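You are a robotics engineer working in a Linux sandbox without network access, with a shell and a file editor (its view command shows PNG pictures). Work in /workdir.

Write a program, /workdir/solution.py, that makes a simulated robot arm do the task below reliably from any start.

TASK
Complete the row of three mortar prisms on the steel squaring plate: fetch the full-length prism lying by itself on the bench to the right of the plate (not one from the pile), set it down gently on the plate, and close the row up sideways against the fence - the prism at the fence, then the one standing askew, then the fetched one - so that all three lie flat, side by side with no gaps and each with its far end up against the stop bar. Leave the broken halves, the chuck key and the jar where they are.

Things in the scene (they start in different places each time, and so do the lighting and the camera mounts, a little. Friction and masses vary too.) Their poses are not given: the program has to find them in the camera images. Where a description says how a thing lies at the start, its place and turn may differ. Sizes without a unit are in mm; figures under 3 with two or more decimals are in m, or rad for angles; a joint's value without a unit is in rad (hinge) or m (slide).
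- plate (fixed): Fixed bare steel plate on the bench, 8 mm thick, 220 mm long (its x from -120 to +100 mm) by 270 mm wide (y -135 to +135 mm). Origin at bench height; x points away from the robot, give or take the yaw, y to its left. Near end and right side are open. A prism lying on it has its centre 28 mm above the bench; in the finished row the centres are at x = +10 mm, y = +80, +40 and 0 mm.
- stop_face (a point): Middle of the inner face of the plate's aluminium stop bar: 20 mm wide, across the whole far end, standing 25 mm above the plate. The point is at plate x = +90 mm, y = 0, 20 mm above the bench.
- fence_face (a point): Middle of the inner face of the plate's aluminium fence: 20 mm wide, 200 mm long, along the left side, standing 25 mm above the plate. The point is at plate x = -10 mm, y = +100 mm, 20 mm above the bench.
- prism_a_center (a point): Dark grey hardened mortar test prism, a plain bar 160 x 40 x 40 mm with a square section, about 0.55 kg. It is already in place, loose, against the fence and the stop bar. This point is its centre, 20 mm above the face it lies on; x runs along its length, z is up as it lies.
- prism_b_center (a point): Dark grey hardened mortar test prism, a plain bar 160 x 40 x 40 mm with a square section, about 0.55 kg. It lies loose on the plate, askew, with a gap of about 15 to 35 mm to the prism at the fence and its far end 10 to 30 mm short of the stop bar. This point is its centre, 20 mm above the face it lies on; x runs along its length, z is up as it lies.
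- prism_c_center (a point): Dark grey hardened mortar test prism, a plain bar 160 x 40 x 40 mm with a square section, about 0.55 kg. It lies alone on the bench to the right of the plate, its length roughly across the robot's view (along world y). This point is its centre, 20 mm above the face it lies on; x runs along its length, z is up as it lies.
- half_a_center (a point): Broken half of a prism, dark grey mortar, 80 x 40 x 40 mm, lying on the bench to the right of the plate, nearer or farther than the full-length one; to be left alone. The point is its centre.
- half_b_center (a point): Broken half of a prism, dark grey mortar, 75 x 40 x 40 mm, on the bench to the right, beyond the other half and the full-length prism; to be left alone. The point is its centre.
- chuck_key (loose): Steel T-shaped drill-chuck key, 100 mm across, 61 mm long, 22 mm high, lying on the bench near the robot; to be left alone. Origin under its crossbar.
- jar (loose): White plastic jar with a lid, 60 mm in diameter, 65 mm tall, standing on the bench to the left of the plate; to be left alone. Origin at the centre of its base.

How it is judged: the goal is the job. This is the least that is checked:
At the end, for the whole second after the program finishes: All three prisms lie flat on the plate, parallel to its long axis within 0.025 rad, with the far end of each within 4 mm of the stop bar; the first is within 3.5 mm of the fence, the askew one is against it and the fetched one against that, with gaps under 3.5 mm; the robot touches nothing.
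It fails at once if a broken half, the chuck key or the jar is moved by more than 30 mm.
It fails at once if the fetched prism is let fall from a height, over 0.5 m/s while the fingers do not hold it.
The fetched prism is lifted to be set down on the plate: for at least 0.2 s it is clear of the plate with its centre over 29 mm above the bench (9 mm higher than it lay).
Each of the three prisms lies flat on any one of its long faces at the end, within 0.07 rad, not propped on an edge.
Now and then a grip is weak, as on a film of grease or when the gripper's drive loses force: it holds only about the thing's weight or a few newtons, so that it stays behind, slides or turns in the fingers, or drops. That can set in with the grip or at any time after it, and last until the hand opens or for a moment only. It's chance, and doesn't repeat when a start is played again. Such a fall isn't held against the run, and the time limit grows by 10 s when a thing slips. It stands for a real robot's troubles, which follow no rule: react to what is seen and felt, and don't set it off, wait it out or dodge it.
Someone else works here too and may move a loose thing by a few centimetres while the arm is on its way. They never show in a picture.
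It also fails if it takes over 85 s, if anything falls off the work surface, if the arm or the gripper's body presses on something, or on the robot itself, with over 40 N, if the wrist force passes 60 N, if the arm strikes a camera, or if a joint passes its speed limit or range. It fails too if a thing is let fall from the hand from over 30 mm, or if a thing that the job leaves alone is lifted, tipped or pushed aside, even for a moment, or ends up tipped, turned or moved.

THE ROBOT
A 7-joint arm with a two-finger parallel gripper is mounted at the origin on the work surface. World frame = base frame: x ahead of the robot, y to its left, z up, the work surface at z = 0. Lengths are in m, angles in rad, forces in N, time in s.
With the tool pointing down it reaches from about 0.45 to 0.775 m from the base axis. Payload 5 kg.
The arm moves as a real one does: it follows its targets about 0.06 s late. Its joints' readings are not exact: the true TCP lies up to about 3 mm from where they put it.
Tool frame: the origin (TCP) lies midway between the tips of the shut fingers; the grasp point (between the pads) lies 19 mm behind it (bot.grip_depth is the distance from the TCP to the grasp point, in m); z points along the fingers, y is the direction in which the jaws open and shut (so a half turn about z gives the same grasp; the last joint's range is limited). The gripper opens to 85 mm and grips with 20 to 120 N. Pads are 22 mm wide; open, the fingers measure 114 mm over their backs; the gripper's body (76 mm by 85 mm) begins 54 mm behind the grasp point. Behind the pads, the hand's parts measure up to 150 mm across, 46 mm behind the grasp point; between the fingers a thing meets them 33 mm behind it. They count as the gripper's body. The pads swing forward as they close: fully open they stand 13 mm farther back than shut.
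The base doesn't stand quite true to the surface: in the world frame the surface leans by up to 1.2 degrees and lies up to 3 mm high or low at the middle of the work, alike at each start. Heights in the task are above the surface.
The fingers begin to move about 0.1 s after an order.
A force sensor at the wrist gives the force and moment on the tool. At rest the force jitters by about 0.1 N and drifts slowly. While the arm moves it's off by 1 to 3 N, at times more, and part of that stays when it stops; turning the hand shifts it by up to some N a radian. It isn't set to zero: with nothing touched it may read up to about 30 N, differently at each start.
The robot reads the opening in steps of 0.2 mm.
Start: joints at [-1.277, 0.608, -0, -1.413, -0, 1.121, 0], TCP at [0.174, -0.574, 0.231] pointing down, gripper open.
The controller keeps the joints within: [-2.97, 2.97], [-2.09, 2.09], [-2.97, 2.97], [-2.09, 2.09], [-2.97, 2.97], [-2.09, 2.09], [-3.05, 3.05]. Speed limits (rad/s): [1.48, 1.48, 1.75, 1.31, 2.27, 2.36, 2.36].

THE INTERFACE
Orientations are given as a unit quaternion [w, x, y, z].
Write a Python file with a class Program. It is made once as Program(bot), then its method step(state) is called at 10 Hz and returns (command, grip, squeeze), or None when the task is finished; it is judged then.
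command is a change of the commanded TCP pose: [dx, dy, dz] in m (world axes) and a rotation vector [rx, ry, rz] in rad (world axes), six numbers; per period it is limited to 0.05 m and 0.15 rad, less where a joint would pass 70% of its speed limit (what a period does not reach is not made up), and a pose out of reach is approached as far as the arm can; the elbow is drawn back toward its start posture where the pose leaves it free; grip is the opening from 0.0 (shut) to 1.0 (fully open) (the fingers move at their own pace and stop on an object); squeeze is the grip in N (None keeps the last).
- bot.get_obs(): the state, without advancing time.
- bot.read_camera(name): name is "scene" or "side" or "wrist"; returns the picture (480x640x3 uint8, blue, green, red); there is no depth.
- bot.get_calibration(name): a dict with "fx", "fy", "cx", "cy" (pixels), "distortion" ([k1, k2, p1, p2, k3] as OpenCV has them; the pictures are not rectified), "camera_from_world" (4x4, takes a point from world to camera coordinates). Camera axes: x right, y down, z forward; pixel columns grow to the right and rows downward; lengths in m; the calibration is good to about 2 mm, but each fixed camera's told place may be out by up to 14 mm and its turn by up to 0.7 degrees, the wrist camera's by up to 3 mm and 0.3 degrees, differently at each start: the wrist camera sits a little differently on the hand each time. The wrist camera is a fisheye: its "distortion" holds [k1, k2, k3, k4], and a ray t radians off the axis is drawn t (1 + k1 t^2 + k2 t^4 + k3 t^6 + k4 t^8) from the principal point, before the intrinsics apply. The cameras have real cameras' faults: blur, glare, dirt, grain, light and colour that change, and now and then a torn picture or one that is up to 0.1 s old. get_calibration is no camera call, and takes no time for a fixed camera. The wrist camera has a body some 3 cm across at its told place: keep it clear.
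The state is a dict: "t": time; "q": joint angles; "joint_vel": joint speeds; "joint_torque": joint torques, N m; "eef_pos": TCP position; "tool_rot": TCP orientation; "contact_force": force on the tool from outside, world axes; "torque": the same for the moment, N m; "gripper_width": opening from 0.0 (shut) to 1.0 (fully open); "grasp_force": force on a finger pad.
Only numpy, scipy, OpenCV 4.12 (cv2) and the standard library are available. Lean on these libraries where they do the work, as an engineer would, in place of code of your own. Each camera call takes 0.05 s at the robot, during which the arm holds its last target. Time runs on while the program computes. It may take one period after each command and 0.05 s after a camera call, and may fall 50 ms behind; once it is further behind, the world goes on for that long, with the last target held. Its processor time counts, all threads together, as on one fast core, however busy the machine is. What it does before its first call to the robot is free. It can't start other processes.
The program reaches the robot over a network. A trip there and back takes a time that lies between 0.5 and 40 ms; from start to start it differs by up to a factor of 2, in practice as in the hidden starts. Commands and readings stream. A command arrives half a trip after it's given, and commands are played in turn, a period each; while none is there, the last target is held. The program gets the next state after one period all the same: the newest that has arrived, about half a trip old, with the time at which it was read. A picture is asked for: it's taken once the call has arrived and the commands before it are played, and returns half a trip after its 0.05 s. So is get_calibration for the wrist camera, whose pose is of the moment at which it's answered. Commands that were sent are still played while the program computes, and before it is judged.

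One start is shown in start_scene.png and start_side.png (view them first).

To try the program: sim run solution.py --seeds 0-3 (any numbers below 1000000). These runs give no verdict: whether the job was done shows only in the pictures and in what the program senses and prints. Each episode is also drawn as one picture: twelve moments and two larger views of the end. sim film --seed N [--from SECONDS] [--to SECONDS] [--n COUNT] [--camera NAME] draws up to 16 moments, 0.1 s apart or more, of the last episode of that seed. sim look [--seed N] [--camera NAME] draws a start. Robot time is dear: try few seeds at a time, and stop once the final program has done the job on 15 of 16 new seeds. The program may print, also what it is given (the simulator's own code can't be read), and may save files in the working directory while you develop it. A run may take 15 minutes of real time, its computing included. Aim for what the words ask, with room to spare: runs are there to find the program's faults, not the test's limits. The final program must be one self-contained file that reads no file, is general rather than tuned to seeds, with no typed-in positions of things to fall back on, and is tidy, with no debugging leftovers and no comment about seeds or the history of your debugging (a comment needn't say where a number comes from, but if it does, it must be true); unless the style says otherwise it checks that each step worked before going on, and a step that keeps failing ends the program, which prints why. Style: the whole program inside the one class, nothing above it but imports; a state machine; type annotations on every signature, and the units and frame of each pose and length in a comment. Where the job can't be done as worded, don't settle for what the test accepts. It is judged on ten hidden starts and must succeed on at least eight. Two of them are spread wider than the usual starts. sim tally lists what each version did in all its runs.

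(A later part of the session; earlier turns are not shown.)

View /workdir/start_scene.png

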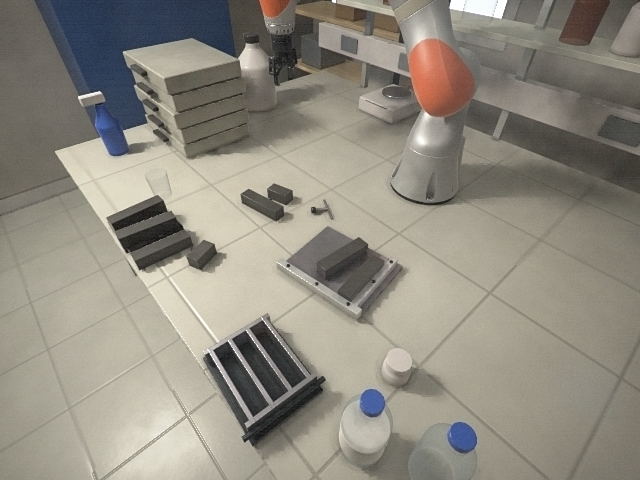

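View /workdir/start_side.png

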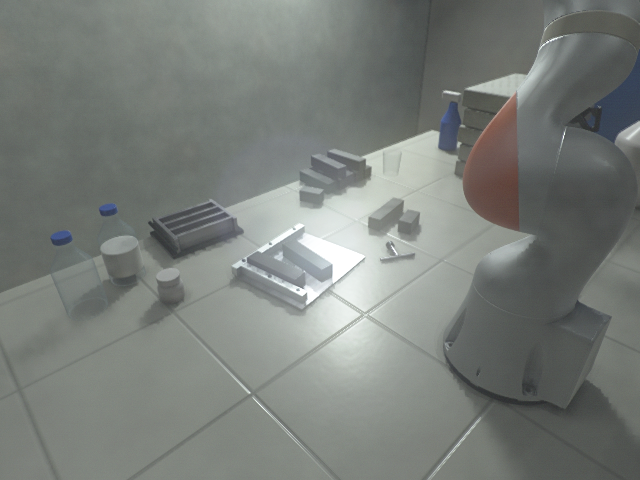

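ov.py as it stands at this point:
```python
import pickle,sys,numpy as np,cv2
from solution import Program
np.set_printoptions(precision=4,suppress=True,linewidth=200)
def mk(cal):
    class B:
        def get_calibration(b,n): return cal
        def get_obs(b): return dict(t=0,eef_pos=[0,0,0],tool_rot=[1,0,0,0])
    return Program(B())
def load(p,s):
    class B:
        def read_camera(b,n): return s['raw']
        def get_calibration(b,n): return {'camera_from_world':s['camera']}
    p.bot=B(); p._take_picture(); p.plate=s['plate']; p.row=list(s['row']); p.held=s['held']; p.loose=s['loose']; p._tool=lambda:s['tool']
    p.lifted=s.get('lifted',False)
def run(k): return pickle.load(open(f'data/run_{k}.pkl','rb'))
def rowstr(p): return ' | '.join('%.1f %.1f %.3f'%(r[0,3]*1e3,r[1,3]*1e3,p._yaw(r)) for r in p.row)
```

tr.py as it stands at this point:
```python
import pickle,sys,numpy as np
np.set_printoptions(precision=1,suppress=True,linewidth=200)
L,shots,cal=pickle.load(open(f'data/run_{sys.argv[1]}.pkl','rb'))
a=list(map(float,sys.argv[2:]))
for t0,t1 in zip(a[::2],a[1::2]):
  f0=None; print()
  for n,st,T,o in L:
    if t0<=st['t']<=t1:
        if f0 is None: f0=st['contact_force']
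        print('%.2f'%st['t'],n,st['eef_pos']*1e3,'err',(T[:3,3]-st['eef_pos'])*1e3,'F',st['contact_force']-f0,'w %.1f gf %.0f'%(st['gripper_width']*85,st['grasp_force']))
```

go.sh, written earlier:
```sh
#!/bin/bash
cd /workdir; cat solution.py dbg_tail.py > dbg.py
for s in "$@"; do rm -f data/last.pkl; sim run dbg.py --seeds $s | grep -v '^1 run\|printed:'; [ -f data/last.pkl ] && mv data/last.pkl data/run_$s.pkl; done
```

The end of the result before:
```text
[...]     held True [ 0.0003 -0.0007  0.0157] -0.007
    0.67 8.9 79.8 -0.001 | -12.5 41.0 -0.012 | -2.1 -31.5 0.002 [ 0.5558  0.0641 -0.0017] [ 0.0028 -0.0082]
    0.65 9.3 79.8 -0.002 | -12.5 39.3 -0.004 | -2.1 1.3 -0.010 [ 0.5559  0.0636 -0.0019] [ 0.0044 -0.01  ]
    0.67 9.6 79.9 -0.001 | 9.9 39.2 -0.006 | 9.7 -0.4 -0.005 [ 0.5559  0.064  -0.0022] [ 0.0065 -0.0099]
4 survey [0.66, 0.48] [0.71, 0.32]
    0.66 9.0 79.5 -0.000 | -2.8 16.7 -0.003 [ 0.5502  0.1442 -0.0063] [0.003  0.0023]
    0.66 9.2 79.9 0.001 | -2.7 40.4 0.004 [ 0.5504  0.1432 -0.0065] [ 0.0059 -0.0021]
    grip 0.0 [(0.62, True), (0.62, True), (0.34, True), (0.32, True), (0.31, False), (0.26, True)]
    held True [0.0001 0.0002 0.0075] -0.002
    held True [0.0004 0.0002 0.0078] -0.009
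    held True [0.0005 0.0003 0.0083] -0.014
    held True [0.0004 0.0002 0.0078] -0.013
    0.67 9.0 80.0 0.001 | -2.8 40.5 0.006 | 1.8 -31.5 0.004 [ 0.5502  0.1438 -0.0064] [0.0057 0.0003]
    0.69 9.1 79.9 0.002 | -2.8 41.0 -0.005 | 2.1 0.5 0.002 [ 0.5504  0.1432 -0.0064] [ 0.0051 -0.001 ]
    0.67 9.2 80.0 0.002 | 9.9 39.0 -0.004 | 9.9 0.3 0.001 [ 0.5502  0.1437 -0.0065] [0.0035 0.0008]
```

```bash
cd /workdir; ./go.sh 6 2 5 8
```

```text
seed 6: ran (51.18 s, 1.77 s of it while the program computed)
  peaks (forces smoothed over 0.04 s; joint_speed as a share of its limit): {'wrist_N': 20.92, 'joint_speed': 0.52}
    [0.0 survey] [2.8 inspect]    row 9.6 79.3 0.000 | -14.3 -13.1 0.309  plate [ 0.5479  0.1673 -0.002 ] -0.057
    [5.3 close_side]    jam at 0.8 [13.8 inspect]    row 9.5 80.0 0.000 | -6.4 40.1 0.000  plate [ 0.5482  0.1662 -0.0021] -0.058
    [16.1 aim] [19.0 grasp] grip at 0.0    held True [0.82] [0.     0.0011 0.0074] pitch -0.002 gap 38.9 gf 82
       held True [0.83, 0.83] [0.0002 0.0012 0.0076] pitch -0.005 gap 38.7 gf 81
    [23.2 carry] via -0.06 [26.8 set_down]    held True [0.87, 0.87] [0.0002 0.0011 0.0078] pitch -0.009 gap 38.7 gf 81
       held True [0.86, 0.86] [0.0002 0.001  0.0078] pitch -0.008 gap 38.7 gf 81
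       touch, 6.2 to go    touch, 6.2 to go [31.9 inspect]    row 9.5 80.0 0.000 | -6.6 40.1 -0.000 | 1.7 -31.7 0.002  plate [ 0.548   0.1668 -0.002 ] -0.057
    [33.6 close_side]    jam at 1.4 [40.5 inspect]    row 9.4 80.0 0.000 | -6.4 39.1 -0.005 | 1.4 0.3 0.002  plate [ 0.5482  0.1662 -0.0021] -0.058
    [42.8 close_ends]    jam at -0.5 [48.0 inspect]    row 9.6 80.0 0.001 | 10.0 40.9 -0.010 | 10.1 0.1 0.001  plate [ 0.548   0.1667 -0.002 ] -0.057
    Done: the row is seen 0.0 mm open, 0.001 rad out of line and 0.4 mm short of the stop bar
    [49.5 end] 
seed 6 drawn, picture: /workdir/pics/film_16_6.png
seed 2: ran (51.58 s, 1.82 s of it while the program computed)
  peaks (forces smoothed over 0.04 s; joint_speed as a share of its limit): {'wrist_N': 24.65, 'joint_speed': 0.51}; upsets: ['prism_c was moved 19 mm at 16.1 s']
    [0.0 survey] [2.8 inspect]    row 8.9 79.7 0.001 | -14.9 19.1 -0.083  plate [ 0.5598  0.1634 -0.0041] -0.201
    [5.2 close_side]    jam at 1.9 [12.0 inspect]    row 8.8 80.2 0.004 | -16.6 41.3 0.011  plate [ 0.56    0.1624 -0.0043] -0.201
    [14.3 aim] [17.4 grasp] grip at 0.0 18.5 s: the lone prism is not where it was seen
    [18.5 aim] [19.3 grasp] grip at 0.0    held True [0.81] [-0.0001  0.0005  0.0086] pitch -0.012 gap 38.9 gf 82
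       held True [0.85, 0.85] [-0.0002  0.0006  0.0083] pitch -0.009 gap 38.9 gf 81
    [23.4 carry] via -0.12 [26.7 set_down]    held True [0.73, 0.73] [-0.0006  0.0004  0.0074] pitch -0.001 gap 38.9 gf 81
       held True [0.68, 0.68] [-0.0007  0.0002  0.0073] pitch 0.003 gap 38.9 gf 81
       touch, 6.8 to go    touch, 6.8 to go [31.6 inspect]    row 8.8 80.3 0.004 | -16.6 41.5 0.013 | 1.7 -32.1 0.005  plate [ 0.5598  0.1629 -0.0043] -0.201
    [33.3 close_side]    jam at 2.1 [40.4 inspect]    row 8.8 80.2 0.004 | -16.5 40.1 -0.002 | 1.6 0.5 -0.002  plate [ 0.5601  0.1623 -0.0043] -0.201
    [42.7 close_ends]    jam at 0.3 [48.4 inspect]    row 8.9 80.3 0.006 | 9.6 40.1 -0.003 | 9.5 0.5 -0.004  plate [ 0.5598  0.1628 -0.0043] -0.201
    Done: the row is seen 0.0 mm open, 0.004 rad out of line and 1.1 mm short of the stop bar
    [49.9 end] 
seed 2 drawn, picture: /workdir/pics/film_17_2.png
seed 5: ran (51.04 s, 1.87 s of it while the program computed)
  peaks (forces smoothed over 0.04 s; joint_speed as a share of its limit): {'wrist_N': 25.42, 'joint_speed': 0.52}
    [0.0 survey] [2.8 inspect]    row 8.6 79.6 0.001 | -22.0 5.6 0.198  plate [ 0.5482  0.0918 -0.0052] -0.105
    [5.0 close_side]    jam at 1.9 [12.7 inspect]    row 8.7 80.1 0.005 | -17.0 41.1 0.011  plate [ 0.5482  0.0907 -0.0053] -0.105
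    [14.9 aim] [17.3 grasp] grip at 0.0 18.5 s: the lone prism is not where it was seen
    [18.5 aim] [19.2 grasp] grip at 0.0    held True [0.85] [-0.0003  0.001   0.0084] pitch -0.005 gap 38.9 gf 82
       held True [0.87, 0.87] [-0.0003  0.001   0.0083] pitch -0.005 gap 38.9 gf 81
    [23.3 carry] via -0.12 [26.4 set_down]    held True [0.59, 0.59] [-0.      0.0009  0.0086] pitch -0.010 gap 38.9 gf 81
       held True [0.68, 0.68] [0.0001 0.0008 0.0086] pitch -0.011 gap 38.9 gf 81
       touch, 6.5 to go    touch, 6.1 to go [31.7 inspect]    row 8.7 80.1 0.004 | -16.9 41.0 0.012 | 1.8 -32.0 0.006  plate [ 0.5481  0.0914 -0.0052] -0.105
    [33.4 close_side]    jam at 2.2 [40.5 inspect]    row 8.6 80.1 0.004 | -17.0 39.9 -0.003 | 2.2 0.1 -0.002  plate [ 0.5483  0.0907 -0.0052] -0.105
    [42.8 close_ends]    jam at -4.5 [47.8 inspect]    row 8.8 80.0 0.004 | 9.8 39.6 -0.004 | 9.6 -0.1 -0.003  plate [ 0.5481  0.0913 -0.0053] -0.105
    Done: the row is seen 0.1 mm open, 0.003 rad out of line and 1.2 mm short of the stop bar
    [49.4 end] 
seed 5 drawn, picture: /workdir/pics/film_18_5.png
seed 8: ran (56.46 s, 2.12 s of it while the program computed)
  peaks (forces smoothed over 0.04 s; joint_speed as a share of its limit): {'wrist_N': 25.0, 'joint_speed': 0.52}; upsets: ['prism_c was moved 16 mm at 16.4 s']
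    [0.0 survey] [2.8 inspect]    row 9.4 79.5 0.001 | -17.9 15.4 -0.056  plate [ 0.5498  0.1608 -0.0032] 0.147
    [5.4 close_side]    jam at 0.5 [12.1 inspect]    row 9.4 80.2 0.001 | -19.1 40.1 0.003  plate [ 0.55    0.1597 -0.0036] 0.147
    [14.3 aim] [17.6 grasp] grip at 0.0    held True [0.72] [ 0.0001 -0.0008  0.0094] pitch -0.023 gap 38.9 gf 81
       held True [0.66, 0.82] [-0.0004 -0.0008  0.0265] pitch -0.013 gap 38.9 gf 38
       touch, 17.6 to go    touch, 17.3 to go 22.9 s: the prism slipped as it was lifted
    [22.9 aim] [23.6 grasp] grip at 0.0    held True [0.72] [ 0.0002 -0.0008  0.0087] pitch -0.011 gap 38.9 gf 81
       held True [0.83, 0.83] [ 0.0002 -0.0009  0.0085] pitch -0.010 gap 38.9 gf 81
    [27.9 carry] via 0.00 [31.5 set_down]    held True [0.84, 0.84] [ 0.0001 -0.0008  0.0085] pitch -0.010 gap 38.9 gf 81
       held True [0.85, 0.85] [-0.     -0.0009  0.0084] pitch -0.008 gap 38.9 gf 81
       touch, 6.4 to go    touch, 6.3 to go [36.6 inspect]    row 9.4 80.2 0.001 | -19.1 40.0 0.002 | 1.4 -33.5 0.002  plate [ 0.5498  0.1603 -0.0035] 0.147
    [38.3 close_side]    jam at 1.0 [45.3 inspect]    row 9.4 80.2 -0.000 | -19.1 40.1 0.003 | 1.3 0.2 0.001  plate [ 0.5501  0.1597 -0.0036] 0.147
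    [47.6 close_ends]    jam at -0.5 [53.3 inspect]    row 9.5 80.2 0.001 | 9.9 38.7 -0.017 | 10.0 -0.1 -0.001  plate [ 0.5498  0.1602 -0.0035] 0.147
    Done: the row is seen 0.1 mm open, 0.001 rad out of line and 0.5 mm short of the stop bar
    [54.8 end] 
seed 8 drawn, picture: /workdir/pics/film_19_8.png
```

```bash
cd /workdir; cat > t5.py <<'E'
from ov import *
out=[]
for k in (2,5,6,8):
    L,shots,cal=run(k); p=mk(cal)
    s=[s for s in shots if s['name']=='grasp'][0]
    print(k,[(round(a,2),(np.linalg.inv(s['loose'])@T)[:2,3]) for a,T in s['props'][0]])
    out.append(s['raw'])
for k in (2,5,6,8):
    L,shots,cal=run(k); p=mk(cal)
    s=[s for s in shots if 'route' in s][0]; held=s['held']
    load(p,shots[0]); o=cv2.cvtColor((np.exp(p.image)-15).clip(0,255).astype(np.uint8),cv2.COLOR_GRAY2BGR)
    for n,st,T,_ in [l for l in L if l[0]=='carry'][::3]:
        P=T@held; P[2,3]=0.0
        cv2.polylines(o,[p._project(P,np.array([[-.08,-.02,.03],[.08,-.02,.03],[.08,.02,.03],[-.08,.02,.03]])).astype(np.int32)],True,(0,255,0))
    out.append(o[20:500,160:800])
cv2.imwrite('pics/t.png',cv2.resize(np.vstack([np.hstack(out[:4]),np.hstack(out[4:])]),None,fx=.75,fy=.75))
E
python3 t5.py; python3 tr.py 8 20.3 23; python3 tr.py 5 30.5 31.8
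```

View /workdir/pics/t.png

```text
2 [(0.55, array([0.034 , 0.0014])), (0.32, array([-0.028,  0.   ]))]
5 [(0.5, array([0.022 , 0.0009])), (0.27, array([-0.04  , -0.0016]))]
6 [(0.46, array([0., 0.])), (0.19, array([0.0412, 0.0197]))]
8 [(0.58, array([0.   , 0.002])), (0.09, array([-0.002, -0.042]))]

20.35 grasp [ 416.2 -323.4   15.5] err [ 0.   0.  -8.1] F [0. 0. 0.] w 56.0 gf 0
20.45 grasp [ 416.2 -323.4   10.8] err [-0.   0.  -3.3] F [-0.8  0.8 -0.3] w 56.0 gf 0
20.55 grasp [ 416.1 -323.3    7.4] err [ 0.1 -0.1  0. ] F [-0.5  0.5 -0.8] w 56.0 gf 0
20.65 grasp [ 416.2 -323.4    7.4] err [ 0.  -0.   0.1] F [-0.2  0.6 -0. ] w 46.6 gf 0
20.75 grasp [ 416.4 -323.5    7.7] err [-0.2  0.1 -0.2] F [-0.5  1.1  7.2] w 38.9 gf 81
20.85 grasp [ 416.4 -323.5    7.7] err [-0.2  0.1  0.9] F [-0.7  1.3  8.1] w 38.9 gf 81
21.05 grasp [ 416.3 -323.4    7.8] err [-0.  -0.   3.1] F [-0.4  0.6 -3.9] w 39.3 gf 39
21.15 grasp [ 416.1 -323.3    9.2] err [ 0.1 -0.1  5.1] F [-0.1  0.2 -3.6] w 39.3 gf 37
21.25 grasp [ 416.2 -323.3   11.7] err [ 0.1 -0.1  7. ] F [ 0.3  0.1 -3.4] w 39.3 gf 34
21.35 grasp [ 416.2 -323.3   15.5] err [ 0.1 -0.1  6.7] F [-0.   1.1 -3.5] w 39.3 gf 30
21.45 grasp [ 416.2 -323.4   19.6] err [ 0.1 -0.1  4.7] F [-0.2  0.8 -3.1] w 39.2 gf 33
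21.55 grasp [ 416.2 -323.4   22.7] err [ 0.  -0.   2.8] F [-0.2  0.5 -3.3] w 39.0 gf 38
21.65 grasp [ 416.2 -323.4   24.6] err [ 0.  -0.1  0.9] F [-0.5  0.5 -3.5] w 38.9 gf 38
21.75 grasp [ 416.2 -323.4   25.4] err [ 0.1 -0.1  0.1] F [-0.3  0.5 -3.1] w 38.9 gf 38
21.85 grasp [ 416.2 -323.4   25.4] err [ 0.  -0.  -0.3] F [-0.3  0.4 -2.4] w 38.9 gf 38
22.05 grasp [ 416.2 -323.4   25.3] err [ 0.  -0.  -0.6] F [-0.9  0.8  2. ] w 38.9 gf 39
22.15 grasp [ 416.2 -323.4   25. ] err [-0.   0.  -0.3] F [-1.5  0.9  4.6] w 38.9 gf 39
22.25 grasp [ 416.3 -323.5   24.9] err [-0.1  0.  -0.2] F [-1.9  1.6  9.9] w 38.9 gf 40
22.35 grasp [ 416.3 -323.5   24.9] err [-0.1  0.1 -0.6] F [-1.8  1.5  9.4] w 38.9 gf 40
22.45 grasp [ 416.3 -323.5   24.8] err [-0.1  0.1 -0.5] F [-2.6  2.6 18.2] w 38.9 gf 41
22.55 grasp [ 416.5 -323.6   24.8] err [-0.3  0.2 -0.5] F [-3.1  3.1 23.9] w 38.9 gf 42
22.65 grasp [ 416.3 -323.5   24.4] err [-0.1  0.  -0.1] F [-0.2  0.3 -0.1] w 48.4 gf 0
22.75 grasp [ 416.2 -323.4   24.3] err [-0. -0.  0.] F [-0.2  0.2  0.2] w 56.0 gf 0
22.85 aim [ 416.2 -323.4   24.3] err [0. 0. 8.] F [-0.3  0.3  0.2] w 56.0 gf 0
22.95 aim [ 416.  -323.3   26.6] err [ 0.2 -0.2 21.8] F [-0.1  0.4 -1.5] w 56.0 gf 0

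30.56 set_down [544.9  60.8  11.9] err [ 0.1  0.  -0.5] F [0. 0. 0.] w 38.9 gf 81
30.66 set_down [545.   60.8  11.5] err [ 0.1  0.  -0.5] F [-0.1 -0.1  0.1] w 38.9 gf 81
30.76 set_down [545.   60.8  11.1] err [ 0.1  0.  -0.5] F [-0.5  0.   1.2] w 38.9 gf 81
30.86 set_down [545.1  60.8  10.8] err [ 0.   0.  -0.2] F [-1.2 -0.2  5.7] w 38.9 gf 82
30.96 set_down [545.2  60.8  10.6] err [-0.1 -0.  -0.1] F [-1.4 -0.1  8.3] w 38.9 gf 82
31.06 set_down [545.2  60.8  10.7] err [-0.1 -0.  -0.5] F [-1.4 -0.1  7.7] w 38.9 gf 82
31.16 set_down [545.2  60.8  10.5] err [-0.1 -0.  -0.8] F [-2.   0.1 11.4] w 38.9 gf 82
31.26 set_down [545.4  60.8  10.4] err [-0.4 -0.  -0.7] F [-3.7 -0.2 25.5] w 38.9 gf 84
31.36 set_down [545.6  60.8  10.4] err [-0.5 -0.  -0.6] F [-4.1 -0.  29.9] w 38.9 gf 85
31.46 set_down [545.2  60.8   9.9] err [-0.1  0.  -0.1] F [-0.5 -0.5  5. ] w 48.4 gf 0
31.56 set_down [545.1  60.8   9.8] err [-0.  0. -0.] F [-0.6 -0.4  5.1] w 56.0 gf 0
31.66 inspect [545.1  60.8   9.8] err [0.  0.  5.3] F [-0.4 -0.4  5. ] w 56.0 gf 0
31.76 inspect [544.9  60.8  11.3] err [ 0.1  0.  14.4] F [-0.4 -1.   4. ] w 56.0 gf 0
```

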